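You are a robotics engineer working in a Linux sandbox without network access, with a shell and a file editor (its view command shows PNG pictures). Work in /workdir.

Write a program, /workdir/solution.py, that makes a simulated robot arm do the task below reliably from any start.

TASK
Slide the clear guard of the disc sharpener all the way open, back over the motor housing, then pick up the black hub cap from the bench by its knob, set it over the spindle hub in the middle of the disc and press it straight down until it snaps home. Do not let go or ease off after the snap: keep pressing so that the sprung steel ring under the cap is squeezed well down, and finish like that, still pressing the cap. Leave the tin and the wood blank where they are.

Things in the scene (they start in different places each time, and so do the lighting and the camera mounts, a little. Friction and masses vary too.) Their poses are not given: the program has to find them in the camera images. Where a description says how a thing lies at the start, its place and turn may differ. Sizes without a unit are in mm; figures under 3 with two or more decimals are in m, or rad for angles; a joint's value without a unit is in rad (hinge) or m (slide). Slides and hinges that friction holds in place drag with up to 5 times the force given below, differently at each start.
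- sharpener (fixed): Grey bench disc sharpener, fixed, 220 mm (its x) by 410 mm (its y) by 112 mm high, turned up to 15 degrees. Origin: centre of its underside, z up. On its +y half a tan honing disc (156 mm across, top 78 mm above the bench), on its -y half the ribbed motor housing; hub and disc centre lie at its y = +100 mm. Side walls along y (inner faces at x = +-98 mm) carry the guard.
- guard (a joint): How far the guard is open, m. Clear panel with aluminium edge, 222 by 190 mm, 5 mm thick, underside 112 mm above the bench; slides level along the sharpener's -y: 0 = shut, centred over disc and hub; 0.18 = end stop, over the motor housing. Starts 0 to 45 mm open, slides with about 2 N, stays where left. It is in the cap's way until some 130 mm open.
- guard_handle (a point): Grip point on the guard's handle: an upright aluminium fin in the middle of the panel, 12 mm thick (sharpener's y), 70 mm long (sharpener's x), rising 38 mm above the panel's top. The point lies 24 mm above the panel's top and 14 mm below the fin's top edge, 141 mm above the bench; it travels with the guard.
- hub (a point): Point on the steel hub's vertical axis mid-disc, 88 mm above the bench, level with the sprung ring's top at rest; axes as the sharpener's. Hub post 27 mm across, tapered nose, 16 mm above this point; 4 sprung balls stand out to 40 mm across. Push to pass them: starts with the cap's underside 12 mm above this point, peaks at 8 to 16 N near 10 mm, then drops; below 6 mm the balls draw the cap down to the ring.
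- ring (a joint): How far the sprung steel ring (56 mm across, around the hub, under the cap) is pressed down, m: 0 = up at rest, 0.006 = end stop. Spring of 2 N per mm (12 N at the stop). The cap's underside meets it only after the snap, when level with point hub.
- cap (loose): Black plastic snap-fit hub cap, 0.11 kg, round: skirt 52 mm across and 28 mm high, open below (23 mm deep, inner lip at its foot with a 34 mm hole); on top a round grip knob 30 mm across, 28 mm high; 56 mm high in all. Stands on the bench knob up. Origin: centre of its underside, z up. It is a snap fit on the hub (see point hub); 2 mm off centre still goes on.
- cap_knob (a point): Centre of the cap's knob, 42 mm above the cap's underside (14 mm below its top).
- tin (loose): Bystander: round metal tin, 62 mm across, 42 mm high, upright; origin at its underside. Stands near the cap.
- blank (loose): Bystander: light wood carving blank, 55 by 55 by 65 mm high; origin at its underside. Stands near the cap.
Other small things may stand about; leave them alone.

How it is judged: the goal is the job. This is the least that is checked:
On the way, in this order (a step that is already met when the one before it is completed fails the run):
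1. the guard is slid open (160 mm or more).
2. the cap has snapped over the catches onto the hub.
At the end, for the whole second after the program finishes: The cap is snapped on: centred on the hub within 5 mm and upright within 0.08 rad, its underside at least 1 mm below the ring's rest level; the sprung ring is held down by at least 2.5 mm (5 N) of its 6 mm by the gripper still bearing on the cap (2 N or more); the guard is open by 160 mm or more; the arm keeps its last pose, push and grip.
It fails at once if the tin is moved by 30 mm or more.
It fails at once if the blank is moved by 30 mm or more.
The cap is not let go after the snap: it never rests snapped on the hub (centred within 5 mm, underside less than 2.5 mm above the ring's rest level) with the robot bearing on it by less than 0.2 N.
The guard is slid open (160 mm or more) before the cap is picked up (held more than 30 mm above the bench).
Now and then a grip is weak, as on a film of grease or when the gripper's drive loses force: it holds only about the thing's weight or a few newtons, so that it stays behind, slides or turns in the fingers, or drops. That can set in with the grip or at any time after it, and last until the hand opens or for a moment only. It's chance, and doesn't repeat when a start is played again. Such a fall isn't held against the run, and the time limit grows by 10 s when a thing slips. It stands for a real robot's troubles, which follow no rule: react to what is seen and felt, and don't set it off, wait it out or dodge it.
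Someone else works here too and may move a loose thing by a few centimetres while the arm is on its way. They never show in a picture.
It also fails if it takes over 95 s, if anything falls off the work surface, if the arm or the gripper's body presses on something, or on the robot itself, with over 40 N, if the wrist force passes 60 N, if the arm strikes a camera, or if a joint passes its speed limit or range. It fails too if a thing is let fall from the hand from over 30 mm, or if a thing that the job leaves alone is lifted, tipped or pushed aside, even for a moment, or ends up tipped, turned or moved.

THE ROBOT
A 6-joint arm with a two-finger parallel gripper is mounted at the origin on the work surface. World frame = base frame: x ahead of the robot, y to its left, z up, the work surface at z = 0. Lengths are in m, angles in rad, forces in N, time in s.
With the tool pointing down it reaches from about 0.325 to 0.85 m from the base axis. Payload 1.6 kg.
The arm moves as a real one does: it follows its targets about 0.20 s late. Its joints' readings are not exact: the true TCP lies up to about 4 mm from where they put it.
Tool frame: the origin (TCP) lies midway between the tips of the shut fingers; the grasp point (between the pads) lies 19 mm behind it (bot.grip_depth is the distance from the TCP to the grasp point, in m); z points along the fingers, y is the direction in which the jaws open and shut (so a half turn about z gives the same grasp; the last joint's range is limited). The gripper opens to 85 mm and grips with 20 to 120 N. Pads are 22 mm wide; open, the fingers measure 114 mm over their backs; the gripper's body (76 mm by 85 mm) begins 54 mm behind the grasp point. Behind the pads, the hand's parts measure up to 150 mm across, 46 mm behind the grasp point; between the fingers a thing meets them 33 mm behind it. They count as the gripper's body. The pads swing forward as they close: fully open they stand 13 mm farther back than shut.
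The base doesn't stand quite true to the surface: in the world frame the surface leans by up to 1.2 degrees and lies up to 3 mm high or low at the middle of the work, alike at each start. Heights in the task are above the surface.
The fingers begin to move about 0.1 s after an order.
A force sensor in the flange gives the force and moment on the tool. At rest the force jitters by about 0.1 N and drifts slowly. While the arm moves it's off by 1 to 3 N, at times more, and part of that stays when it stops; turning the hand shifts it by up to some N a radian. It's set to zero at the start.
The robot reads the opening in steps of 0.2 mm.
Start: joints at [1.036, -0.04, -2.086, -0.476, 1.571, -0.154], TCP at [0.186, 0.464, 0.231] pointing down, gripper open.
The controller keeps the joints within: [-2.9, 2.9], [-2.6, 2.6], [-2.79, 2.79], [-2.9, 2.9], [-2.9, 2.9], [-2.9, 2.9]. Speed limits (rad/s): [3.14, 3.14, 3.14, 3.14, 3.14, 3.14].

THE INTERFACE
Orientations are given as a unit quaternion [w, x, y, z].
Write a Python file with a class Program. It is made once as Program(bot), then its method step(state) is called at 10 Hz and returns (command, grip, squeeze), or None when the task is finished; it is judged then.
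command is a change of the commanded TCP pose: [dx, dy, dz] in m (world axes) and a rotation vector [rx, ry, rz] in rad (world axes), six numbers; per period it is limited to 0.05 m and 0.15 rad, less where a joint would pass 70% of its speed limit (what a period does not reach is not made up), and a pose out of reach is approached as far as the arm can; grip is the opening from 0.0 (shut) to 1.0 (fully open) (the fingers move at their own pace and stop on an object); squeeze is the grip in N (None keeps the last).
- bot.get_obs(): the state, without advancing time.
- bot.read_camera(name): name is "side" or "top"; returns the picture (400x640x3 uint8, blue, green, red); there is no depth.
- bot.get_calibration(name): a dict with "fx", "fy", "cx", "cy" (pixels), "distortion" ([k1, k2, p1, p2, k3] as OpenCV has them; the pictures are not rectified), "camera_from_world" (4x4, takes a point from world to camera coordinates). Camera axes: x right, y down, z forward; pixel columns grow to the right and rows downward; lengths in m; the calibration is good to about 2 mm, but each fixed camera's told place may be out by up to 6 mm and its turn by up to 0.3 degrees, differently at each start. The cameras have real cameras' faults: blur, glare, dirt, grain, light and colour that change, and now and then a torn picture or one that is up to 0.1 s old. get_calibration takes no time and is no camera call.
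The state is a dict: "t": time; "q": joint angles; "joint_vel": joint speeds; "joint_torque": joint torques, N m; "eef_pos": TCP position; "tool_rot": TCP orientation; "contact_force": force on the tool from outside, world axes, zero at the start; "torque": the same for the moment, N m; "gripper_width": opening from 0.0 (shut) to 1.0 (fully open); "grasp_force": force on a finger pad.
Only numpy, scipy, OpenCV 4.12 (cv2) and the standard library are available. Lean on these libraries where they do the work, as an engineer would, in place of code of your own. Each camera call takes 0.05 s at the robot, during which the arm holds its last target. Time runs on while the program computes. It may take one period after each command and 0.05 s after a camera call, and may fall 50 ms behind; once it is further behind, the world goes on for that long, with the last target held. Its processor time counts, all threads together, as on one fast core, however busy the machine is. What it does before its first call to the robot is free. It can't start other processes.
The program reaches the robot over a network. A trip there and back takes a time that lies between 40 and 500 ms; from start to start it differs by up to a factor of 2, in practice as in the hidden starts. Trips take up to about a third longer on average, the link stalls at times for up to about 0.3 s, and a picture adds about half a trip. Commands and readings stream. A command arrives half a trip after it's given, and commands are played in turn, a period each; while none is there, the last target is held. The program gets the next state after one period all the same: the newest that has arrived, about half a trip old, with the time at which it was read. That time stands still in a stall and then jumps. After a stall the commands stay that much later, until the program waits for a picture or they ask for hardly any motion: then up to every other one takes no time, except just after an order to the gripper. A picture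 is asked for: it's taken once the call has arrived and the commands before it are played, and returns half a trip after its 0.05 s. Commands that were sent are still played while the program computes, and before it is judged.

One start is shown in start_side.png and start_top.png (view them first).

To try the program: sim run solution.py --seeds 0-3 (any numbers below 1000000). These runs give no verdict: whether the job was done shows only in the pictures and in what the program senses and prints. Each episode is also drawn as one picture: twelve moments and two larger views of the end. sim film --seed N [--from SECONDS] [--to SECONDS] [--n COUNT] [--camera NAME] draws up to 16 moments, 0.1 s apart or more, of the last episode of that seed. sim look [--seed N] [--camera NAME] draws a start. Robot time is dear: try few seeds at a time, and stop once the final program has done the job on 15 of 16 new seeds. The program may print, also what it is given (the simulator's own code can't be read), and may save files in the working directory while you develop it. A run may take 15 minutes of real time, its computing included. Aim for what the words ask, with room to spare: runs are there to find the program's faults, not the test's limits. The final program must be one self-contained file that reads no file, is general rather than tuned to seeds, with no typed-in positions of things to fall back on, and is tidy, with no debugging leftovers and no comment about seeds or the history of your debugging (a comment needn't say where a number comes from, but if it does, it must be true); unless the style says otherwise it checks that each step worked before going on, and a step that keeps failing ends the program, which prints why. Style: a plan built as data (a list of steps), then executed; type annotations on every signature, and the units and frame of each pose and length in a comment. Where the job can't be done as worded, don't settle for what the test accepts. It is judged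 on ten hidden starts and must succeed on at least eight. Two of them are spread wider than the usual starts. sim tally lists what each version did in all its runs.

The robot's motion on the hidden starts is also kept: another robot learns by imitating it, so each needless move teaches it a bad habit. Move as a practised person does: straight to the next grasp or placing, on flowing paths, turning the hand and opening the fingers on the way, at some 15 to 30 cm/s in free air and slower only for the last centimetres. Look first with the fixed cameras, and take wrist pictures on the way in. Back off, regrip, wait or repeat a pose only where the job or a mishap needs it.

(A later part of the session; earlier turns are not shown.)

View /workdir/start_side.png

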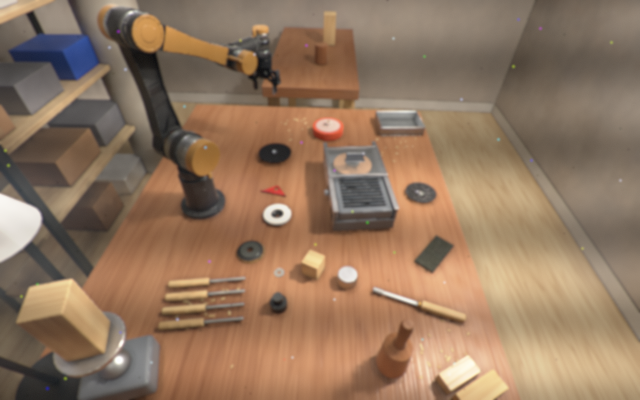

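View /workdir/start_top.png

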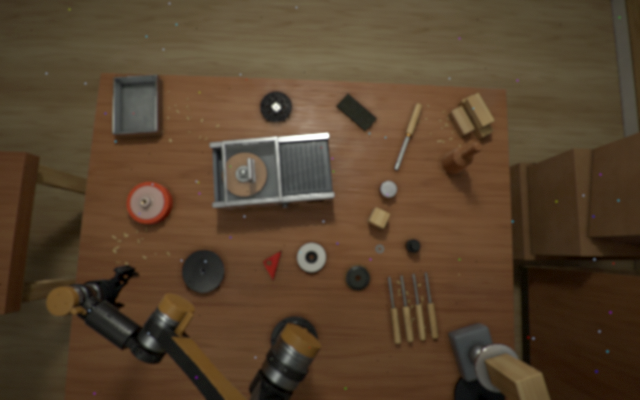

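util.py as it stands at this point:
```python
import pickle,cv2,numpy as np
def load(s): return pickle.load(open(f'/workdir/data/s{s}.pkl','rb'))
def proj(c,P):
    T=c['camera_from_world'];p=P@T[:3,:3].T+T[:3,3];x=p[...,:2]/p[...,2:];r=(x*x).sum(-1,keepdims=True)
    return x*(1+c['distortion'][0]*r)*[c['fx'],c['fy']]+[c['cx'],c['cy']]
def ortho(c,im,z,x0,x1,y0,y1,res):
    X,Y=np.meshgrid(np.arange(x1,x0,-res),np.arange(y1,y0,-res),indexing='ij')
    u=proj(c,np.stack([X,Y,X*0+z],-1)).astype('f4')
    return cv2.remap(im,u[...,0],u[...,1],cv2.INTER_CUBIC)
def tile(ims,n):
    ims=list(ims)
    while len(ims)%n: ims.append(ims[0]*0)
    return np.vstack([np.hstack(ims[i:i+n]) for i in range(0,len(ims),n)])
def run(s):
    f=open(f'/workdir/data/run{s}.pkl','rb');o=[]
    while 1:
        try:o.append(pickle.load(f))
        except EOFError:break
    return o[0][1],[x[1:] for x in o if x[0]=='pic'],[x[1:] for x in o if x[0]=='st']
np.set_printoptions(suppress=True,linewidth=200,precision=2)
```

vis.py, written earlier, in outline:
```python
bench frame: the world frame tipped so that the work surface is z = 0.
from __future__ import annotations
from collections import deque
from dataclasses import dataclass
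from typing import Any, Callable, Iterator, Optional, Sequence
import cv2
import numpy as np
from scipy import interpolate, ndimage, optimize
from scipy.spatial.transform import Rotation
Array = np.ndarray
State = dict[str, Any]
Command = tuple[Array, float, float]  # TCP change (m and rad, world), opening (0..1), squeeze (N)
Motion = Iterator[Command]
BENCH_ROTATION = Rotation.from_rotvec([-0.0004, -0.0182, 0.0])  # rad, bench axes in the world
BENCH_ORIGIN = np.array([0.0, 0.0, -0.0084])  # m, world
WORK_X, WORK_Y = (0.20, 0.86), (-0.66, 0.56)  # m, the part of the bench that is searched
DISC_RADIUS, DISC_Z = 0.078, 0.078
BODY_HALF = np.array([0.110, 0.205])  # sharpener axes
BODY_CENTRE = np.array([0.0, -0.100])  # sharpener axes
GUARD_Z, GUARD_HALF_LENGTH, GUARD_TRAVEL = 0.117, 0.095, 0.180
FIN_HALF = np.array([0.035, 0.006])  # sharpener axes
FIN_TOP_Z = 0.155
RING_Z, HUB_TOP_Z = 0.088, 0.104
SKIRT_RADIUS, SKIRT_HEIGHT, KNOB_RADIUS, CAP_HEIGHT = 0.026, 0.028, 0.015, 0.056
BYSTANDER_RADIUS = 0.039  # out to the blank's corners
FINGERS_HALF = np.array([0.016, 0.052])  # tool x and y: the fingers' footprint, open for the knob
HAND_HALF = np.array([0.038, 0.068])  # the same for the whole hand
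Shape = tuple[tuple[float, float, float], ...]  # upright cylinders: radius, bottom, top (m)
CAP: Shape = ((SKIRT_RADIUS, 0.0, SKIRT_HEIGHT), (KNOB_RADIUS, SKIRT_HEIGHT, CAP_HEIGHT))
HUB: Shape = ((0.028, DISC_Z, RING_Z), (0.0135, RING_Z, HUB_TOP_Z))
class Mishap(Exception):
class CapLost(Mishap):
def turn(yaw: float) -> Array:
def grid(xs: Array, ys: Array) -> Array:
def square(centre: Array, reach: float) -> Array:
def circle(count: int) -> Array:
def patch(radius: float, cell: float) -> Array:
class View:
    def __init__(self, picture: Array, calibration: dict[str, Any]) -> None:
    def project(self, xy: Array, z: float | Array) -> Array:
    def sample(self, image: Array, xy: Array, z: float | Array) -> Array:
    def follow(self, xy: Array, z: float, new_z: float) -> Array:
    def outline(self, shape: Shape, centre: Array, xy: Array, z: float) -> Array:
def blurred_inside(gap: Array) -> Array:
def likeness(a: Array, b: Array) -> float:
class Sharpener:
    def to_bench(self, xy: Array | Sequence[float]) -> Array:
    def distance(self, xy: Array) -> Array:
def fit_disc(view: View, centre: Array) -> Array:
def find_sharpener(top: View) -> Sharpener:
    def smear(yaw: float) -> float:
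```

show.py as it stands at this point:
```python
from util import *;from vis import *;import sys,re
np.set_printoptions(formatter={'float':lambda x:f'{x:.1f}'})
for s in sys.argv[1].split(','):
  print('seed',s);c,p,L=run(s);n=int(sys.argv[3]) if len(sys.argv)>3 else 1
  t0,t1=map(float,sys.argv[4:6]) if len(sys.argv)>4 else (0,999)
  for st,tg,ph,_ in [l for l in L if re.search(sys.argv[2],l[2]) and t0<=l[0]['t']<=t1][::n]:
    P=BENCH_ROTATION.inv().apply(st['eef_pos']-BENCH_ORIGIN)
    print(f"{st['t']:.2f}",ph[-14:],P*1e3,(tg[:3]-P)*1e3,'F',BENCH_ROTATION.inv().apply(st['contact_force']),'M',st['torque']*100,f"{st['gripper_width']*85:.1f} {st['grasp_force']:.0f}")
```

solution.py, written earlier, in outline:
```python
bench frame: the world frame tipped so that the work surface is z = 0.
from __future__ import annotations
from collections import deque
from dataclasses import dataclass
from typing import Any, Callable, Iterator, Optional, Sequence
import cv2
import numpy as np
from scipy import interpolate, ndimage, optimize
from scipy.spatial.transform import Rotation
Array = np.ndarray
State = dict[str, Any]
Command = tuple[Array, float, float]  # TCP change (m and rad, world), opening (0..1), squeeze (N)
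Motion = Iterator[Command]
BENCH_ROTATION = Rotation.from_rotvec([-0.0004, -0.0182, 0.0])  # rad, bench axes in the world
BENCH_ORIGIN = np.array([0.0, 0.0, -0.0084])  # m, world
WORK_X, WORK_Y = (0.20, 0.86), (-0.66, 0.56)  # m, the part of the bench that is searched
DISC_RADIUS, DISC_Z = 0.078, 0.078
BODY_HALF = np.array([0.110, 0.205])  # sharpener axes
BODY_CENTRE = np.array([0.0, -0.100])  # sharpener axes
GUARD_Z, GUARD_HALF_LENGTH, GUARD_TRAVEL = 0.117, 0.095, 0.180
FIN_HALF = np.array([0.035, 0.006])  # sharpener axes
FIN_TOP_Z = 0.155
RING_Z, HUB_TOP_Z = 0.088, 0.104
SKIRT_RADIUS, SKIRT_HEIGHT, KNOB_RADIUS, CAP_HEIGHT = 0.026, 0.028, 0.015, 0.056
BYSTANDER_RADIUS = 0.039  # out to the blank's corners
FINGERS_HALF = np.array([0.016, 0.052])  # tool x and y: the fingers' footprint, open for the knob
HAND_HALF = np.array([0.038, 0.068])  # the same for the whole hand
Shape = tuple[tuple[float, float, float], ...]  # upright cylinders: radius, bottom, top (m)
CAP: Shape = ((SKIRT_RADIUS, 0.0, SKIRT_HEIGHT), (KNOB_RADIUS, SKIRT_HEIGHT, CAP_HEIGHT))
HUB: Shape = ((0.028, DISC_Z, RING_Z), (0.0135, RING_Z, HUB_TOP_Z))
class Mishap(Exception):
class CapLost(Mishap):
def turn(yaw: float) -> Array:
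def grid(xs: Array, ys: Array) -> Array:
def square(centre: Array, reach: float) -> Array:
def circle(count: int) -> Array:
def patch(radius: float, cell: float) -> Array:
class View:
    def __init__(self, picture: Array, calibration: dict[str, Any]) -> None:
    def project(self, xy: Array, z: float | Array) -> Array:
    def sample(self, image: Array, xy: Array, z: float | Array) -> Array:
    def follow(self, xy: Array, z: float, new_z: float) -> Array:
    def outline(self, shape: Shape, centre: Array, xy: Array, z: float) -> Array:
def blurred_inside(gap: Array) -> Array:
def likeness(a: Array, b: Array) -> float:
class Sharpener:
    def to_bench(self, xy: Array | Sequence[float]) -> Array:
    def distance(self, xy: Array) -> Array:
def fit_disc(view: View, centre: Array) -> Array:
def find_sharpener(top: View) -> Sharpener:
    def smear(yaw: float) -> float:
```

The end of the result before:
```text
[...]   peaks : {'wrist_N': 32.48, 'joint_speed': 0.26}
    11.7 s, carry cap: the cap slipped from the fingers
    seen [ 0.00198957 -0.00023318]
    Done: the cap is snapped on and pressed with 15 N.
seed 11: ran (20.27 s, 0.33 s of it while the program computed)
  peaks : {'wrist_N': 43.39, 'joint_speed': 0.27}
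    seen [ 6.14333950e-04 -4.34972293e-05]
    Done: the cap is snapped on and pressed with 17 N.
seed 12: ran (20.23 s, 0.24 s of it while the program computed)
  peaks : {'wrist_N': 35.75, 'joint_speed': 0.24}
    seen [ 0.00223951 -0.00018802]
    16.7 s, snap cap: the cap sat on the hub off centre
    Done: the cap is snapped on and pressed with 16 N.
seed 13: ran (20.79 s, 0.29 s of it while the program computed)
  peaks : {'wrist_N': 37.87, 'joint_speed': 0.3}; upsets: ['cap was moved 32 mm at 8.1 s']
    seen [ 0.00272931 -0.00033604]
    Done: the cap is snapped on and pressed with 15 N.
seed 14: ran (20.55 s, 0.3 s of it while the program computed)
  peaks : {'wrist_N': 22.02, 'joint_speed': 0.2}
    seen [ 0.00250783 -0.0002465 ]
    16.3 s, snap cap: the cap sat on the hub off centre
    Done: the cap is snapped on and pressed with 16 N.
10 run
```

```bash
cd /workdir; cat > summ.py <<'E'
from util import *;from vis import *;import sys
for s in range(int(sys.argv[1]),int(sys.argv[2])+1):
    c,p,L=run(s);pk={};T={}
    for st,tg,ph,_ in L:
        k=ph.split('/')[0][:5];pk[k]=max(pk.get(k,0),int(np.linalg.norm(st['contact_force'])));T[k]=T.get(k,0)+1
    sn=[l for l in L if l[2].startswith('snap')];f0=np.mean([l[0]['contact_force'] for l in sn[:3]],0)
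    P=lambda l:BENCH_ROTATION.inv().apply(l[0]['eef_pos']-BENCH_ORIGIN)
    I=L[-1][3]
    print(s,' '.join(f'{k}:{pk[k]}N/{T[k]}' for k in pk if k),'g',round(I['guard']*1e3,1),'end',(P(L[-1])-np.r_[sn[0][1][:2],0]).round(4)*1e3,'F',(L[-1][0]['contact_force']-f0).round(1),'pad',int(min(l[0]['grasp_force'] for l in sn)))
E
python3 summ.py 5 14; python3 show.py 11,13 'open_g|reach' 1 4.4 7.2; python3 show.py 9,10 . 1 10.2 12.3; python3 show.py 12,14 'snap' 2
```

```text
5 open_:19N/54 reach:32N/28 grasp:3N/15 carry:8N/38 centr:4N/3 snap_:12N/28 squee:13N/15 g 176.4 end [  2.    1.1 112.3] F [-2.7 -1.1 15.1] pad 39
6 open_:9N/53 reach:24N/26 grasp:5N/16 carry:7N/37 centr:3N/3 snap_:13N/30 squee:16N/14 g 176.3 end [  2.5   1.  112.1] F [-3.6 -1.2 16.8] pad 39
7 open_:14N/51 reach:29N/26 grasp:6N/16 carry:4N/37 centr:2N/3 snap_:13N/32 squee:16N/18 g 174.5 end [  1.9   0.3 109.1] F [-3.4 -3.7 15.5] pad 13
8 open_:24N/51 reach:40N/31 grasp:6N/17 carry:7N/40 centr:6N/3 snap_:12N/32 squee:15N/19 g 173.0 end [  1.6   1.  109.2] F [-3.6 -2.5 16.6] pad 23
9 open_:10N/57 reach:17N/26 grasp:4N/33 carry:6N/37 centr:4N/3 snap_:14N/28 squee:14N/16 g 179.9 end [  2.    0.9 112.4] F [-4.2 -0.4 14.4] pad 39
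10 open_:18N/58 reach:34N/29 grasp:5N/31 carry:8N/42 centr:2N/3 snap_:11N/28 squee:14N/12 g 177.2 end [  2.3   1.1 112.6] F [-3.3 -1.  15.2] pad 39
11 open_:20N/53 reach:41N/26 grasp:3N/15 carry:6N/36 centr:2N/3 snap_:13N/30 squee:16N/10 g 175.4 end [  2.3   0.9 112.2] F [-5.1 -2.1 16.3] pad 39
12 open_:17N/52 reach:37N/22 grasp:3N/16 carry:4N/32 centr:2N/3 snap_:22N/37 squee:15N/9 g 176.7 end [ -1.6  -0.7 112.5] F [-4.  -0.6 16.1] pad 39
13 open_:25N/59 reach:38N/21 grasp:4N/18 carry:7N/33 centr:5N/3 snap_:14N/28 squee:14N/14 g 180.9 end [  1.    0.8 112.5] F [-6.2 -2.6 15.2] pad 39
14 open_:13N/57 reach:18N/19 grasp:1N/15 carry:4N/29 centr:2N/3 snap_:21N/49 squee:16N/7 g 181.1 end [ -1.7   2.3 112.7] F [-4.8 -3.  15.8] pad 39
seed 11
4.44 open_guard [516.1 92.2 126.8] [-12.0 -55.3 1.2] F [2.4 10.3 -5.0] M [125.1 -69.1 2.8] 60.0 4
4.53 open_guard [512.6 77.6 126.8] [-8.8 -41.8 1.2] F [2.3 10.3 -4.2] M [124.2 -62.0 4.4] 60.0 4
4.62 open_guard [509.7 65.3 126.8] [-6.1 -30.5 1.2] F [1.3 9.6 -4.7] M [120.3 -60.3 4.9] 60.0 4
4.74 open_guard [506.3 51.1 126.8] [-3.0 -17.4 1.2] F [2.0 9.7 -5.4] M [110.4 -68.9 2.2] 60.0 4
4.83 open_guard [504.9 45.3 126.8] [-1.9 -12.7 1.2] F [2.9 9.2 -5.2] M [107.2 -75.3 2.2] 60.0 4
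4.93 open_guard [503.9 41.2 126.8] [-1.1 -9.6 1.2] F [3.8 8.8 -5.7] M [103.4 -88.0 -0.3] 60.0 4
5.04 open_guard [503.5 39.0 126.8] [-0.9 -8.5 1.2] F [4.0 8.8 -5.5] M [103.6 -94.6 -2.6] 60.0 4
5.14 open_guard [503.1 37.6 126.8] [-0.8 -8.2 1.2] F [3.9 8.9 -6.0] M [102.4 -96.7 -2.8] 60.0 4
5.24 open_guard [502.8 36.4 126.8] [-0.8 -8.1 1.2] F [4.6 8.6 -6.1] M [101.0 -99.5 -3.1] 60.0 4
5.34 open_guard [502.6 35.3 126.8] [-0.8 -8.1 1.2] F [4.2 8.9 -6.1] M [101.0 -98.6 -4.7] 60.0 4
5.43 open_guard [502.3 34.3 126.8] [-0.8 -8.1 1.2] F [4.1 8.5 -5.7] M [101.2 -98.7 -3.1] 60.0 4
5.54 open_guard [502.1 33.2 126.8] [-0.7 -8.1 1.2] F [4.3 9.0 -5.9] M [100.1 -99.0 -3.9] 60.0 4
5.64 open_guard [501.8 32.1 126.8] [-0.8 -8.1 1.2] F [4.1 8.9 -5.9] M [101.3 -99.1 -2.7] 60.0 4
5.74 open_guard [501.5 31.1 126.8] [-0.7 -8.1 1.2] F [4.7 7.8 -5.9] M [106.7 -101.7 -4.7] 60.0 4
5.84 open_guard [501.5 31.0 126.8] [2.3 4.6 1.2] F [11.0 14.0 -10.6] M [184.3 -205.5 -16.5] 60.0 8
5.92 reach_cap/move [501.4 31.0 126.8] [2.3 4.6 4.1] F [15.7 17.4 -13.4] M [229.0 -278.4 -29.0] 60.0 10
6.04 reach_cap/move [501.4 31.0 126.7] [2.4 4.6 12.4] F [21.2 22.0 -17.7] M [292.2 -376.6 -45.4] 60.0 12
6.13 reach_cap/move [501.4 31.0 126.8] [2.4 4.7 26.2] F [25.5 25.8 -20.6] M [342.3 -454.8 -56.9] 60.0 15
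6.23 reach_cap/move [501.4 31.0 126.8] [2.3 4.0 43.6] F [23.1 21.8 -17.3] M [292.5 -403.6 -52.5] 60.0 12
6.34 reach_cap/move [501.3 31.4 127.2] [0.6 -2.9 56.4] F [-1.6 1.3 -0.1] M [-2.6 0.9 1.4] 60.0 0
6.43 reach_cap/move [501.8 33.0 128.7] [-3.6 -19.2 64.6] F [-1.6 2.2 -0.5] M [-0.1 0.1 2.7] 60.0 0
6.54 reach_cap/move [502.6 34.5 135.4] [-10.1 -42.9 63.3] F [-1.8 2.0 -0.4] M [-2.0 1.3 2.6] 60.0 0
6.64 reach_cap/move [503.2 34.7 146.4] [-17.4 -69.2 53.6] F [-2.1 2.4 -0.2] M [0.6 -1.1 2.1] 60.0 0
6.72 reach_cap/move [503.4 34.4 158.1] [-24.3 -94.9 41.9] F [-0.8 2.4 -0.2] M [-1.4 -0.5 1.4] 60.0 0
6.82 reach_cap/move [502.7 32.0 171.1] [-30.3 -118.6 28.9] F [-1.4 4.2 -0.4] M [2.1 -0.6 3.5] 60.0 0
6.94 reach_cap/move [499.6 19.4 185.6] [-33.9 -132.1 14.4] F [-0.3 2.5 0.7] M [1.8 -1.1 2.5] 60.0 0
7.03 reach_cap/move [496.2 3.3 193.4] [-37.2 -142.1 6.6] F [-1.3 3.0 0.3] M [2.3 0.7 2.3] 60.0 0
7.13 reach_cap/move [491.5 -19.2 198.7] [-39.2 -145.8 1.3] F [-1.9 2.7 0.9] M [-0.5 -0.8 1.3] 60.0 0
seed 13
4.47 pen_guard/move [587.9 166.3 126.7] [-8.8 -79.2 1.3] F [10.2 10.4 -6.6] M [124.4 -127.3 -20.9] 60.0 5
4.57 pen_guard/move [586.0 149.4 126.7] [-7.3 -66.0 1.3] F [11.2 10.6 -6.5] M [121.7 -134.6 -20.8] 60.0 4
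4.66 open_guard [584.1 133.9 126.7] [-5.6 -51.7 1.3] F [9.8 11.4 -7.6] M [123.7 -123.7 -18.4] 60.0 4
4.77 open_guard [582.0 116.4 126.7] [-3.6 -35.2 1.3] F [10.3 10.6 -6.9] M [120.1 -120.7 -20.0] 60.0 4
4.86 open_guard [580.5 103.8 126.7] [-2.2 -23.7 1.3] F [10.4 10.8 -7.6] M [111.2 -135.7 -24.6] 60.0 4
4.97 open_guard [579.2 93.4 126.8] [-1.0 -14.5 1.2] F [9.6 9.9 -6.3] M [113.8 -116.6 -16.6] 60.0 4
5.07 open_guard [578.5 88.2 126.8] [-0.5 -10.3 1.2] F [9.5 10.1 -6.4] M [114.2 -116.8 -19.6] 60.0 4
5.17 open_guard [578.2 85.6 126.9] [-0.3 -8.7 1.1] F [10.2 10.3 -5.7] M [114.6 -117.8 -20.4] 60.0 4
5.28 open_guard [577.9 83.8 126.9] [-0.2 -8.1 1.1] F [9.7 11.0 -5.8] M [115.2 -118.5 -19.9] 60.0 4
5.37 open_guard [577.8 82.7 126.9] [-0.2 -8.0 1.1] F [9.8 10.3 -6.0] M [116.0 -119.7 -19.0] 60.0 4
5.46 open_guard [577.6 81.6 126.9] [-0.2 -8.1 1.1] F [9.9 10.3 -6.0] M [115.3 -121.9 -18.9] 60.0 4
5.56 open_guard [577.5 80.5 126.9] [-0.2 -8.1 1.1] F [10.4 10.2 -6.1] M [114.8 -122.2 -18.9] 60.0 4
5.67 open_guard [577.4 79.3 126.9] [-0.2 -8.0 1.1] F [10.4 10.3 -6.5] M [115.1 -122.7 -20.6] 60.0 4
5.77 open_guard [577.3 78.2 126.9] [-0.2 -7.9 1.1] F [10.7 10.5 -6.3] M [113.5 -123.5 -21.4] 60.0 4
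5.86 open_guard [577.1 77.2 126.9] [-0.2 -8.0 1.1] F [10.4 10.5 -6.0] M [113.9 -123.8 -21.1] 60.0 4
5.94 open_guard [577.0 76.3 126.9] [-0.2 -8.2 1.1] F [9.8 10.9 -6.1] M [114.1 -124.7 -21.4] 60.0 4
6.07 open_guard [576.9 75.0 126.9] [-0.2 -8.0 1.1] F [10.5 10.3 -5.9] M [113.6 -125.0 -21.4] 60.0 4
6.17 open_guard [576.7 73.9 126.9] [-0.2 -8.0 1.1] F [10.3 11.0 -6.0] M [113.9 -125.3 -22.7] 60.0 4
6.27 open_guard [576.6 72.8 126.9] [-0.2 -8.0 1.1] F [10.3 11.0 -5.8] M [113.3 -125.9 -21.4] 60.0 4
6.35 open_guard [576.5 71.8 126.9] [-0.2 -8.1 1.1] F [10.5 10.4 -6.1] M [113.0 -125.4 -22.0] 60.0 4
6.46 open_guard [576.4 70.7 126.9] [-0.2 -8.1 1.1] F [10.6 10.1 -6.0] M [119.0 -129.9 -21.9] 60.0 5
6.57 open_guard [576.4 70.6 126.9] [1.4 4.9 1.1] F [16.8 15.9 -10.4] M [195.7 -225.2 -33.1] 60.0 7
6.67 reach_cap/move [576.4 70.6 126.8] [1.4 4.9 4.2] F [20.6 19.6 -13.6] M [244.8 -296.4 -43.2] 60.0 9
6.78 reach_cap/move [576.4 70.6 126.8] [1.4 5.0 13.0] F [24.8 23.1 -16.5] M [299.6 -372.2 -57.5] 60.0 11
6.78 reach_cap/move [576.3 70.6 126.8] [1.4 5.0 27.8] F [25.1 23.5 -16.6] M [304.3 -378.7 -56.4] 60.0 12
6.96 reach_cap/move [576.2 70.8 126.9] [1.1 3.8 45.2] F [12.2 11.7 -5.3] M [139.1 -163.5 -28.8] 60.0 5
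7.07 reach_cap/move [575.9 71.6 127.1] [-1.7 -4.4 58.0] F [3.1 2.1 -0.3] M [-0.7 1.0 -8.4] 60.0 0
7.15 reach_cap/move [576.3 73.0 129.2] [-8.3 -20.8 65.1] F [3.3 2.8 -0.4] M [-0.1 -0.5 -8.0] 60.0 0
seed 9
10.28 grasp_cap/hold [427.7 -179.2 30.8] [0.4 0.8 -0.8] F [-2.4 -2.0 -0.1] M [0.5 1.2 6.2] 44.4 0
10.38 grasp_cap/hold [428.3 -178.2 30.4] [-0.1 -0.2 -0.4] F [-1.0 -2.1 1.8] M [-14.3 -19.9 4.6] 29.5 6
10.48 carry_cap [428.6 -178.3 30.6] [-0.4 -0.1 2.5] F [-2.6 -2.2 4.7] M [8.3 9.2 6.5] 28.6 40
10.59 carry_cap [428.5 -178.3 30.5] [-0.4 -0.1 11.2] F [-1.9 -2.5 3.3] M [-10.2 -14.2 4.4] 28.6 40
10.68 carry_cap [428.4 -178.2 30.2] [-0.2 -0.2 26.0] F [-1.9 -2.1 1.1] M [1.1 -2.2 4.2] 29.3 14
10.78 carry_cap [428.3 -178.2 30.1] [-0.1 -0.2 46.5] F [-1.4 -2.6 0.5] M [-7.5 -12.5 5.4] 29.5 9
10.88 carry_cap [427.3 -177.9 30.6] [0.9 -0.5 71.9] F [-2.2 -2.0 -1.9] M [-1.0 -3.7 4.3] 29.5 9
10.99 carry_cap [427.1 -177.9 36.3] [1.0 -0.5 93.8] F [-1.7 -1.8 -1.9] M [-2.6 -3.6 5.6] 29.5 7
11.07 carry_cap [426.4 -178.0 43.7] [2.0 0.2 113.6] F [-3.4 -1.8 -1.7] M [-1.1 -2.2 7.3] 29.5 5
11.18 carry_cap [426.4 -178.0 59.3] [4.1 5.7 121.9] F [-2.1 -1.9 -1.4] M [0.9 -2.7 5.7] 24.3 0
11.29 reach_cap/move [427.1 -178.3 81.7] [3.3 5.7 96.6] F [-2.4 -2.3 -0.8] M [-1.1 -1.8 5.0] 6.9 0
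11.38 reach_cap/move [427.7 -178.4 104.1] [2.3 4.8 65.6] F [-2.3 -3.1 -1.0] M [-0.6 -1.9 6.7] 0.0 0
11.49 reach_cap/move [428.3 -178.3 132.5] [1.1 2.9 23.1] F [-2.4 -2.6 0.1] M [-1.2 -1.9 4.1] 0.0 0
11.58 reach_cap/move [429.3 -176.6 155.3] [-0.6 -0.4 -14.0] F [-2.1 -3.0 1.5] M [-1.5 0.1 5.7] 0.0 0
11.68 reach_cap/move [430.5 -173.5 168.8] [-2.1 -4.5 -36.0] F [-2.9 -2.1 0.4] M [-0.9 -1.5 5.6] 12.0 0
11.78 reach_cap/move [430.2 -172.8 171.0] [-2.0 -5.6 -41.0] F [-3.0 -2.2 -0.3] M [0.2 1.8 6.1] 28.1 0
11.88 grasp_cap/move [430.7 -173.5 165.1] [-2.5 -4.9 -37.6] F [-2.5 -1.9 0.8] M [2.1 -1.2 6.4] 43.1 0
seed 10
10.22 grasp_cap/hold [536.5 -340.4 65.3] [0.4 0.3 -35.3] F [0.8 1.1 0.3] M [-4.1 3.4 1.3] 60.0 0
10.32 grasp_cap/hold [536.2 -340.5 51.5] [0.6 0.3 -21.5] F [0.5 1.1 -0.1] M [-3.2 3.4 0.6] 60.0 0
10.43 grasp_cap/hold [536.0 -340.4 39.7] [0.8 0.3 -9.7] F [1.2 1.1 -0.8] M [-2.3 2.5 0.5] 60.0 0
10.50 grasp_cap/hold [536.0 -340.6 34.9] [0.8 0.4 -4.9] F [0.8 1.1 -0.7] M [-4.0 1.6 -0.5] 60.0 0
10.62 grasp_cap/hold [536.2 -340.6 31.5] [0.6 0.5 -1.5] F [0.8 1.3 -0.1] M [-4.1 3.4 0.5] 59.4 0
10.73 grasp_cap/hold [536.5 -340.5 30.5] [0.4 0.3 -0.5] F [0.9 1.3 0.2] M [-5.1 3.2 0.1] 43.1 0
10.82 grasp_cap/hold [536.7 -340.4 30.3] [0.2 0.2 -0.3] F [-1.0 2.3 5.3] M [22.1 36.2 1.1] 29.5 6
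10.92 carry_cap [536.8 -340.5 30.5] [0.0 0.3 2.8] F [0.8 0.2 2.5] M [-14.6 0.9 0.9] 28.6 40
11.03 carry_cap [536.8 -340.5 30.5] [0.0 0.4 10.9] F [0.7 0.8 3.7] M [-9.5 -0.4 0.1] 28.6 40
11.12 carry_cap [536.8 -340.4 30.2] [0.1 0.2 25.3] F [0.7 0.4 1.8] M [-13.8 0.7 0.6] 29.5 9
11.23 carry_cap [536.7 -340.2 30.0] [0.1 0.1 45.3] F [1.3 0.4 1.3] M [-12.1 -0.8 0.8] 29.5 7
11.32 carry_cap [536.0 -339.5 29.9] [0.9 -0.7 70.8] F [0.8 1.2 -1.2] M [-5.3 5.0 1.3] 29.5 7
11.43 carry_cap [535.8 -339.2 35.7] [1.0 -1.0 92.2] F [0.8 1.0 -0.9] M [-6.5 2.3 1.0] 29.5 6
11.53 carry_cap [535.6 -338.8 45.4] [1.3 -0.9 109.7] F [0.7 1.2 -1.2] M [-4.0 2.9 1.2] 29.5 4
11.62 carry_cap [535.7 -338.6 59.5] [2.0 4.5 120.6] F [1.2 0.5 -0.6] M [-2.7 3.1 0.5] 24.6 0
11.72 reach_cap/move [536.2 -338.7 80.1] [1.5 4.2 97.2] F [0.4 1.4 -0.7] M [-1.0 3.3 -0.3] 8.5 0
11.83 reach_cap/move [536.7 -338.8 108.8] [0.8 3.3 60.2] F [0.3 1.5 0.1] M [-2.9 0.9 1.2] 0.0 0
11.93 reach_cap/move [537.0 -338.6 132.9] [0.3 1.5 22.2] F [1.1 1.1 -1.0] M [-2.6 1.7 -1.2] 0.0 0
12.02 reach_cap/move [537.2 -337.6 155.9] [-0.1 -1.2 -14.8] F [0.9 1.3 1.2] M [-4.9 3.3 -1.0] 0.5 0
12.11 reach_cap/move [538.1 -335.1 168.8] [-1.2 -4.8 -36.0] F [1.1 1.6 1.4] M [-2.3 2.9 0.2] 13.2 0
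12.22 reach_cap/move [538.0 -334.5 170.4] [-1.1 -5.7 -40.4] F [1.0 0.7 0.3] M [-1.1 7.2 1.1] 29.3 0
seed 12
14.10 snap_cap [552.2 284.2 140.4] [-0.1 0.0 -1.2] F [0.5 1.9 -0.6] M [-5.4 2.9 2.0] 28.6 40
14.31 snap_cap [551.9 284.4 140.0] [0.1 -0.2 -2.4] F [0.2 1.7 -0.6] M [-6.6 2.0 2.4] 28.6 40
14.49 snap_cap [551.9 284.4 139.7] [0.1 -0.2 -3.7] F [-0.1 1.4 -0.5] M [-5.1 0.2 2.0] 28.6 40
14.70 snap_cap [551.8 284.4 138.3] [0.2 -0.2 -3.9] F [0.3 1.9 -1.1] M [-5.3 3.4 1.0] 28.6 40
14.88 snap_cap [551.8 284.4 137.0] [0.2 -0.2 -4.2] F [0.1 1.7 -0.7] M [-6.5 2.5 2.6] 28.6 40
15.10 snap_cap [551.8 284.4 135.2] [0.2 -0.2 -4.0] F [0.4 1.3 -1.2] M [-6.2 3.0 3.2] 28.6 40
15.29 snap_cap [551.8 284.4 133.7] [0.2 -0.2 -4.1] F [-0.1 1.2 -1.3] M [-6.2 0.2 3.8] 28.6 40
15.50 snap_cap [551.8 284.4 132.0] [0.2 -0.2 -4.0] F [0.3 2.4 -1.0] M [-8.5 2.9 2.6] 28.6 40
15.68 snap_cap [552.1 284.5 130.9] [-0.1 -0.3 -4.5] F [-0.5 1.9 2.0] M [-13.2 15.7 3.3] 28.6 40
15.91 snap_cap [552.9 284.8 130.4] [-0.9 -0.6 -5.6] F [-2.5 1.1 8.1] M [-27.6 51.3 4.0] 28.6 41
16.12 snap_cap [553.6 285.0 130.0] [-1.7 -0.8 -6.8] F [-3.9 0.3 14.2] M [-41.4 89.0 5.5] 28.6 41
16.31 snap_cap [554.1 285.5 129.7] [-2.4 -1.3 -8.1] F [-3.7 -1.0 18.8] M [-71.6 107.7 2.4] 28.6 42
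16.51 p_cap/sidestep [554.8 285.8 129.2] [-4.6 -2.8 4.3] F [-4.1 0.1 21.0] M [-65.8 109.6 2.7] 28.6 42
16.70 snap_cap [551.4 285.1 123.0] [-2.8 -3.4 9.7] F [0.7 0.4 -2.4] M [-4.2 9.1 -2.5] 28.6 40
16.91 snap_cap [549.4 283.9 125.8] [-0.5 -2.0 1.9] F [4.2 4.6 -1.9] M [23.1 -96.7 2.4] 28.6 42
17.10 snap_cap [549.0 282.7 131.5] [-0.1 -0.9 -8.8] F [0.1 1.8 -1.8] M [-10.2 3.7 2.3] 28.6 42
17.31 snap_cap [548.8 282.3 131.2] [0.1 -0.5 -13.5] F [-0.6 1.6 0.7] M [-9.4 8.2 2.3] 28.6 42
17.48 snap_cap [550.1 283.9 129.6] [-1.2 -2.0 -16.9] F [0.5 2.4 9.1] M [22.1 -23.1 2.9] 28.6 43
17.72 snap_cap [549.3 284.2 123.0] [-0.3 -2.3 -13.0] F [5.1 5.8 -1.2] M [91.3 -112.2 0.5] 28.6 42
seed 14
13.51 snap_cap [566.1 211.3 140.5] [-0.3 0.8 -1.3] F [-0.9 0.4 -0.8] M [-0.2 1.0 0.7] 28.6 40
13.71 snap_cap [565.8 212.0 140.0] [0.0 0.1 -2.4] F [-0.2 0.3 -0.9] M [-2.1 2.0 0.7] 28.6 40
13.90 snap_cap [565.7 212.2 139.1] [0.1 -0.1 -3.1] F [-0.3 0.5 -0.8] M [-1.9 1.5 -1.1] 28.6 40
14.10 snap_cap [565.6 212.2 137.6] [0.2 -0.2 -3.2] F [0.1 0.7 -1.1] M [-1.5 1.5 -0.6] 28.6 40
14.31 snap_cap [565.6 212.3 136.0] [0.2 -0.2 -3.2] F [0.2 0.7 -0.9] M [-1.8 1.9 -0.5] 28.6 40
14.51 snap_cap [565.6 212.3 134.5] [0.2 -0.2 -3.3] F [-0.2 0.9 -1.3] M [-2.8 0.1 -1.8] 28.6 40
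14.71 snap_cap [565.6 212.3 132.9] [0.2 -0.2 -3.3] F [-0.4 0.2 -0.5] M [-0.4 1.6 0.2] 28.6 40
14.91 snap_cap [565.6 212.3 131.2] [0.2 -0.2 -3.2] F [-0.1 0.6 -0.8] M [-0.8 2.0 -0.1] 28.6 40
15.11 snap_cap [566.4 212.5 130.8] [-0.6 -0.4 -4.4] F [-0.9 -0.3 6.0] M [-6.4 25.6 -0.5] 28.6 40
15.31 snap_cap [567.2 212.7 130.5] [-1.4 -0.6 -5.7] F [-2.0 -0.2 11.1] M [-15.1 58.8 0.9] 28.6 41
15.52 snap_cap [568.0 212.9 130.1] [-2.3 -0.8 -6.9] F [-3.9 -0.9 17.4] M [-31.8 99.7 0.2] 28.6 41
15.72 snap_cap [568.9 213.2 129.7] [-3.2 -1.1 -8.1] F [-2.4 -0.3 19.1] M [-15.3 59.6 0.6] 28.6 42
15.90 p_cap/sidestep [569.6 213.4 129.2] [-5.7 -0.5 4.2] F [-2.3 0.7 21.5] M [-11.3 47.3 0.7] 28.6 42
16.07 p_cap/sidestep [570.1 213.5 128.9] [-8.1 0.3 4.6] F [-0.5 1.0 21.3] M [-3.6 17.7 0.4] 28.6 42
16.31 snap_cap [564.1 212.7 130.4] [-2.1 1.0 2.3] F [0.8 0.2 -0.8] M [-4.3 -16.5 -0.1] 28.6 40
16.51 snap_cap [561.9 213.7 131.9] [0.2 0.0 -0.9] F [-0.3 0.1 -1.2] M [-0.5 1.9 0.7] 28.6 40
16.70 snap_cap [561.5 213.8 132.0] [0.6 -0.1 -2.6] F [0.3 0.6 -1.3] M [-2.3 1.3 -0.8] 28.6 40
16.91 snap_cap [562.0 213.9 132.3] [0.0 -0.2 -4.4] F [0.1 -0.1 -0.7] M [-0.3 1.8 -0.7] 28.6 40
17.12 snap_cap [562.6 214.0 130.9] [-0.6 -0.3 -4.7] F [-0.0 0.5 3.3] M [-11.6 -12.4 -1.0] 28.6 41
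17.31 snap_cap [563.2 214.1 129.8] [-1.1 -0.4 -5.1] F [1.8 -0.6 6.8] M [-46.5 -54.4 -1.1] 28.6 41
17.51 snap_cap [563.9 214.2 129.2] [-1.9 -0.6 -6.1] F [1.4 -1.6 11.9] M [-70.8 -38.5 -1.8] 28.6 42
17.71 snap_cap [564.6 214.2 128.5] [-2.5 -0.7 -7.1] F [0.3 -2.9 15.2] M [-100.7 -21.2 -3.0] 28.6 42
17.91 snap_cap [564.1 214.0 126.4] [-2.1 -0.7 -6.6] F [0.2 -4.1 10.8] M [-116.0 -25.0 -2.2] 28.6 42
18.12 snap_cap [561.4 213.2 120.6] [1.0 0.0 -5.8] F [7.0 -1.5 -7.7] M [-37.5 -131.0 1.0] 28.6 40
18.31 snap_cap [561.4 213.4 118.9] [1.0 -0.3 -8.9] F [0.5 -2.1 -1.2] M [-53.9 -18.9 -3.0] 28.6 41
```

```bash
cd /workdir; for s in 7 8; do python3 show.py $s 'carry|centre|snap|squee' 4 | cut -c1-130; done; cat > t3.py <<'E'
from util import *;from solution import *
tr={0:-.3,1:1.5,2:2,3:7,4:np.nan,5:1.2,6:1.5,7:.9,8:.6,9:.8,10:1.4,11:.8,12:-2.7,13:-.8,14:-3.1}
D=[];o=[]
for s in tr:
    c,p,L=run(s);I=L[-1][3];h=I['info']['hs'] if s==2 else I['hub_in_side'];im=p[3 if s==2 else -1][1];v=View(im,c['side']);D.append((v,h,fit_disc(v,h)))
    u=v.project(h,.1).astype(int);o.append(cv2.normalize(cv2.resize(im[u[1]-25:u[1]+25,u[0]-30:u[0]+30],None,fx=6,fy=6,interpolation=cv2.INTER_CUBIC),None,0,255,32))
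cv2.imwrite('pics/a.png',tile(o,5))
np.set_printoptions(formatter={'float':lambda x:f'{x:5.1f}'})
print('truth   ',-np.array(list(tr.values())));print('disc    ',np.array([(b-a)[0] for _,a,b in D])*1e3)
for lo,hi in((.114,.134),(.108,.122),(.112,.126)):
  for nm in('R','logR','R-B'):
    r=[];w=[]
    for v,h,h2 in D:
        ac=turn(-np.pi/2)@(h-v.eye[:2]);ac/=np.linalg.norm(ac);of=np.arange(-.05,.05,.00025)
        P=v.sample(v.colour,(h+of[:,None]*ac)[None],np.linspace(lo,hi,6)[:,None])
        pr={'R':P[...,2],'logR':np.log(P[...,2]),'R-B':P[...,2]-P[...,0]}[nm].mean(0)
        sl=ndimage.gaussian_filter1d(pr,10,order=1,mode='nearest');e=[of[np.argmax(g*sl*(abs(of-g*.026)<.016))] for g in(-1,1)]
        r.append(np.mean(e)-(h2-h)@ac);w.append(e[1]-e[0])
    print(lo,nm);print('  off   ',np.array(r)*1e3);print('  width ',np.array(w)*1e3)
E
python3 t3.py
```

View /workdir/pics/a.png

```text
seed 7
10.51 carry_cap [613.3 -350.7 30.6] [0.2 0.6 2.9] F [-0.7 -2.8 2.1] M [-7.7 -1.8 -1.6] 28.6 40
10.91 carry_cap [612.3 -349.9 30.0] [1.2 -0.1 71.8] F [-0.6 -2.6 -1.5] M [-7.2 2.9 -2.4] 29.2 22
11.32 carry_cap [613.2 -347.9 86.4] [-0.6 16.2 112.0] F [-0.3 -3.5 -1.7] M [-6.5 2.0 -3.2] 29.2 22
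11.71 carry_cap [613.6 -343.6 172.8] [-6.0 110.4 42.2] F [-0.8 -2.6 -0.1] M [-6.4 3.2 -3.6] 29.2 22
12.12 carry_cap [612.0 -305.0 210.4] [-9.8 181.3 4.6] F [-0.3 -3.0 -0.3] M [-11.3 1.7 -3.7] 29.2 22
12.51 carry_cap [607.2 -200.9 216.0] [-10.5 186.8 -1.0] F [-1.2 -3.4 -1.2] M [-7.0 3.2 -3.5] 29.2 22
12.92 carry_cap [601.9 -87.7 216.0] [-10.6 183.1 -1.0] F [-1.4 -2.5 -0.8] M [-8.9 4.0 -3.0] 29.2 22
13.32 carry_cap [596.2 21.8 216.0] [-10.3 183.2 -1.0] F [0.1 -4.3 -2.3] M [-8.2 3.9 -4.2] 29.2 22
13.72 carry_cap [589.7 130.8 216.8] [-7.5 146.8 -32.9] F [-1.4 -3.4 -2.3] M [-7.1 4.1 -3.2] 29.2 22
14.12 carry_cap [583.5 239.6 212.0] [-1.3 38.6 -72.0] F [-1.6 -0.6 -0.9] M [7.8 9.2 -3.2] 29.2 22
14.92 snap_cap [582.7 277.7 141.2] [-0.5 0.4 -2.0] F [-0.0 -3.2 -0.6] M [-7.9 1.9 -4.8] 29.2 22
15.32 snap_cap [582.1 278.4 139.3] [0.1 -0.2 -3.3] F [-0.2 -3.2 -0.8] M [-8.0 1.5 -4.4] 29.2 22
15.71 snap_cap [582.0 278.4 136.2] [0.2 -0.2 -3.4] F [-0.4 -2.9 -0.9] M [-8.4 2.7 -3.2] 29.2 22
16.12 snap_cap [582.0 278.4 133.0] [0.2 -0.2 -3.4] F [-0.7 -2.7 -0.5] M [-5.5 3.0 -2.8] 29.2 22
16.51 snap_cap [582.4 278.3 130.3] [-0.2 -0.1 -3.9] F [-0.2 -2.6 1.0] M [-5.1 -2.2 -1.5] 29.2 22
16.92 snap_cap [582.4 278.5 127.2] [-0.1 -0.4 -4.0] F [-0.9 -2.9 4.0] M [-6.1 7.4 -3.8] 29.2 25
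17.30 snap_cap [584.0 278.6 126.4] [-1.8 -0.4 -6.4] F [-0.4 -3.0 12.2] M [-10.8 10.8 -3.1] 29.3 22
17.72 snap_cap [581.4 278.1 119.4] [0.8 0.0 -4.3] F [-1.2 -3.4 -0.6] M [-11.0 13.4 -5.3] 29.3 14
18.09 squeeze_ring [582.3 278.4 116.6] [-0.1 -0.2 -6.6] F [-1.1 -3.1 2.7] M [-9.2 7.9 -3.8] 29.2 22
18.52 squeeze_ring [582.6 278.5 110.9] [-0.4 -0.4 -2.6] F [-2.8 -4.2 7.4] M [-20.2 44.8 -4.0] 29.2 22
18.92 squeeze_ring [583.1 278.4 109.9] [-1.0 -0.3 -2.8] F [-3.0 -4.3 9.6] M [-22.2 44.2 -3.0] 29.3 22
19.31 squeeze_ring [583.4 278.4 109.2] [-1.4 -0.3 -3.0] F [-2.8 -4.3 10.7] M [-22.2 44.0 -4.0] 29.3 22
19.72 squeeze_ring [583.9 278.4 109.2] [-2.0 -0.4 -3.3] F [-3.2 -6.8 14.1] M [-76.0 52.4 -5.0] 29.3 22
seed 8
11.35 carry_cap [374.7 -414.9 30.5] [0.1 0.3 3.2] F [-2.0 5.2 2.6] M [0.1 3.9 -5.9] 28.6 40
11.74 carry_cap [374.7 -414.8 30.3] [0.1 0.3 72.5] F [-1.6 3.8 3.6] M [-24.1 -5.3 -4.2] 28.6 40
12.15 carry_cap [374.3 -412.2 61.7] [4.7 16.5 137.6] F [-3.1 5.7 -2.0] M [-1.8 0.8 -4.7] 28.8 32
12.52 carry_cap [374.8 -411.7 152.0] [25.8 113.8 63.0] F [-2.2 4.3 -0.9] M [-3.6 -0.1 -5.3] 28.8 32
12.95 carry_cap [390.3 -344.9 212.4] [34.3 154.8 2.6] F [-1.8 4.7 -1.3] M [-3.4 0.2 -5.4] 28.8 32
13.36 carry_cap [415.9 -234.6 214.7] [32.6 152.4 0.3] F [-2.3 5.1 -1.8] M [0.0 -0.2 -6.7] 28.8 32
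13.75 carry_cap [439.2 -129.1 214.6] [33.2 154.7 0.4] F [-2.2 5.5 -1.0] M [-1.3 0.8 -6.7] 28.8 32
14.16 carry_cap [461.5 -18.8 213.5] [34.8 152.3 1.5] F [-2.9 4.4 -1.4] M [-1.9 0.9 -6.4] 28.8 32
14.56 carry_cap [485.3 88.2 213.8] [35.0 153.2 0.1] F [-2.3 5.9 -1.1] M [-0.9 0.7 -6.3] 28.8 32
14.94 carry_cap [509.2 189.6 214.5] [21.5 98.7 -48.2] F [-1.6 5.0 -0.9] M [-0.3 1.2 -6.7] 28.8 32
15.34 entre_cap/hold [526.8 277.3 193.5] [3.9 11.0 -53.5] F [-2.0 6.5 -0.8] M [5.8 -0.0 -5.7] 28.8 32
16.18 snap_cap [530.7 288.2 140.1] [0.0 0.1 -1.7] F [-2.0 4.8 -1.1] M [2.1 0.1 -5.7] 28.8 32
16.57 snap_cap [530.5 288.5 138.9] [0.2 -0.2 -3.7] F [-2.0 5.0 -0.9] M [-0.4 1.2 -6.5] 28.8 32
16.98 snap_cap [530.5 288.5 135.8] [0.2 -0.2 -3.8] F [-2.2 5.0 -1.1] M [0.6 1.7 -5.9] 28.8 32
17.37 snap_cap [530.5 288.5 132.7] [0.2 -0.2 -3.9] F [-1.9 5.2 -1.3] M [0.7 2.7 -5.8] 28.8 32
17.77 snap_cap [530.6 288.8 129.8] [0.1 -0.5 -4.2] F [-2.4 5.4 -0.0] M [2.5 -3.1 -5.7] 28.8 32
18.17 snap_cap [530.6 288.9 127.0] [0.1 -0.6 -4.6] F [-2.0 5.4 3.7] M [-0.4 -0.0 -6.3] 28.8 32
18.58 snap_cap [531.9 289.1 125.4] [-1.2 -0.8 -6.2] F [-2.5 4.9 10.7] M [-7.7 17.3 -4.8] 29.0 33
18.98 snap_cap [529.8 288.0 119.2] [0.9 0.2 -4.9] F [-2.1 4.9 -0.3] M [-2.9 -4.9 -5.1] 29.0 24
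19.38 squeeze_ring [530.7 288.5 117.0] [0.0 -0.2 -7.0] F [-1.6 4.6 2.1] M [-6.8 0.7 -4.4] 28.8 32
19.77 squeeze_ring [531.0 288.8 111.1] [-0.3 -0.5 -2.4] F [-3.6 4.2 7.0] M [-9.8 25.9 -5.5] 28.8 39
20.17 squeeze_ring [531.2 288.9 110.3] [-0.5 -0.7 -2.8] F [-4.5 4.1 8.1] M [-14.2 36.4 -4.9] 29.0 32
20.56 squeeze_ring [531.5 289.1 109.4] [-0.9 -0.8 -2.9] F [-4.8 3.5 10.2] M [-15.6 43.3 -5.2] 29.0 32
20.97 squeeze_ring [532.1 289.3 109.3] [-1.7 -1.0 -3.0] F [-5.2 2.7 14.1] M [-40.9 51.8 -6.6] 29.2 33
truth    [  0.3  -1.5  -2.0  -7.0   nan  -1.2  -1.5  -0.9  -0.6  -0.8  -1.4  -0.8   2.7   0.8   3.1]
disc     [  0.4   0.6   2.1   1.8  -0.2   3.6  -0.1  -0.7   0.6  -0.2  -1.1   0.2   1.8   0.3   1.8]
0.114 R
  off    [  1.8  -0.9  -5.0 -12.1   2.6   1.5  -1.6   2.9   0.2   0.3   2.0   0.6   2.2   2.7   2.5]
  width  [ 42.8  42.0  42.0  42.5  41.8  39.3  42.3  42.3  43.8  43.8  44.5  42.5  43.0  45.0  44.0]
0.114 logR
  off    [  2.0  -1.0  -5.1 -11.2   2.6   1.5  -1.5   3.2   0.5  -0.1   2.0   1.0   2.4   1.6   2.4]
  width  [ 38.8  37.3  36.3  39.3  39.8  35.3  38.5  38.8  41.8  38.5  39.5  39.3  39.3  36.8  41.8]
0.114 R-B
  off    [  2.0  -1.8  -4.7 -12.8   2.5   1.1  -1.5   3.2   0.4  -0.1   2.5   1.5   2.1   3.2   2.3]
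  width  [ 41.8  42.8  42.5  43.0  44.5  38.5  42.0  43.3  41.5  43.5  44.5  41.8  39.8  47.0  42.0]
0.108 R
  off    [  1.6  -1.0  -6.0 -12.2   2.2   1.2  -1.4   2.6   0.2  -0.2   1.9   0.5   1.7   1.7   2.3]
  width  [ 42.0  41.3  41.0  41.8  42.0  37.8  42.3  39.0  43.8  42.8  44.3  43.3  43.5  41.0  44.0]
0.108 logR
  off    [  1.9  -1.4  -5.7 -11.1   2.4   1.1  -1.3   2.8   0.5  -0.5   1.5   0.6   2.0   1.7   2.1]
  width  [ 37.0  35.5  35.0  39.0  38.8  34.0  37.0  34.5  40.8  37.3  38.5  39.0  38.5  35.5  40.8]
0.108 R-B
  off    [  2.0  -1.0  -5.2 -12.1   2.1   1.3  -0.9   2.3   0.4  -0.3   2.1   1.0   1.4   1.4   1.8]
  width  [ 40.3  39.8  40.5  41.0  43.8  36.5  42.3  37.5  42.0  41.5  42.8  44.3  42.3  42.3  42.5]
0.112 R
  off    [  1.6  -1.3  -5.5 -12.1   2.4   1.0  -1.8   2.9   0.1  -0.2   2.1   0.5   2.1   2.4   2.4]
  width  [ 42.5  41.3  42.0  42.0  41.8  38.8  42.0  40.8  43.5  42.8  44.3  43.3  42.8  43.3  43.8]
0.112 logR
  off    [  1.8  -1.4  -5.6 -11.2   2.5   1.0  -1.5   3.2   0.5  -0.3   1.5   1.0   2.2   1.9   2.3]
  width  [ 37.8  36.5  36.8  39.3  39.0  35.3  37.5  36.3  41.3  38.0  39.0  39.3  38.5  37.8  41.5]
0.112 R-B
  off    [  2.3  -1.7  -5.4 -12.4   2.2   1.0  -1.3   3.2   0.2  -0.2   2.4   1.1   2.0   3.4   1.9]
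  width  [ 40.8  40.0  41.3  41.8  43.5  37.8  41.5  39.8  41.8  41.8  43.3  43.0  40.5  44.8  42.3]
```

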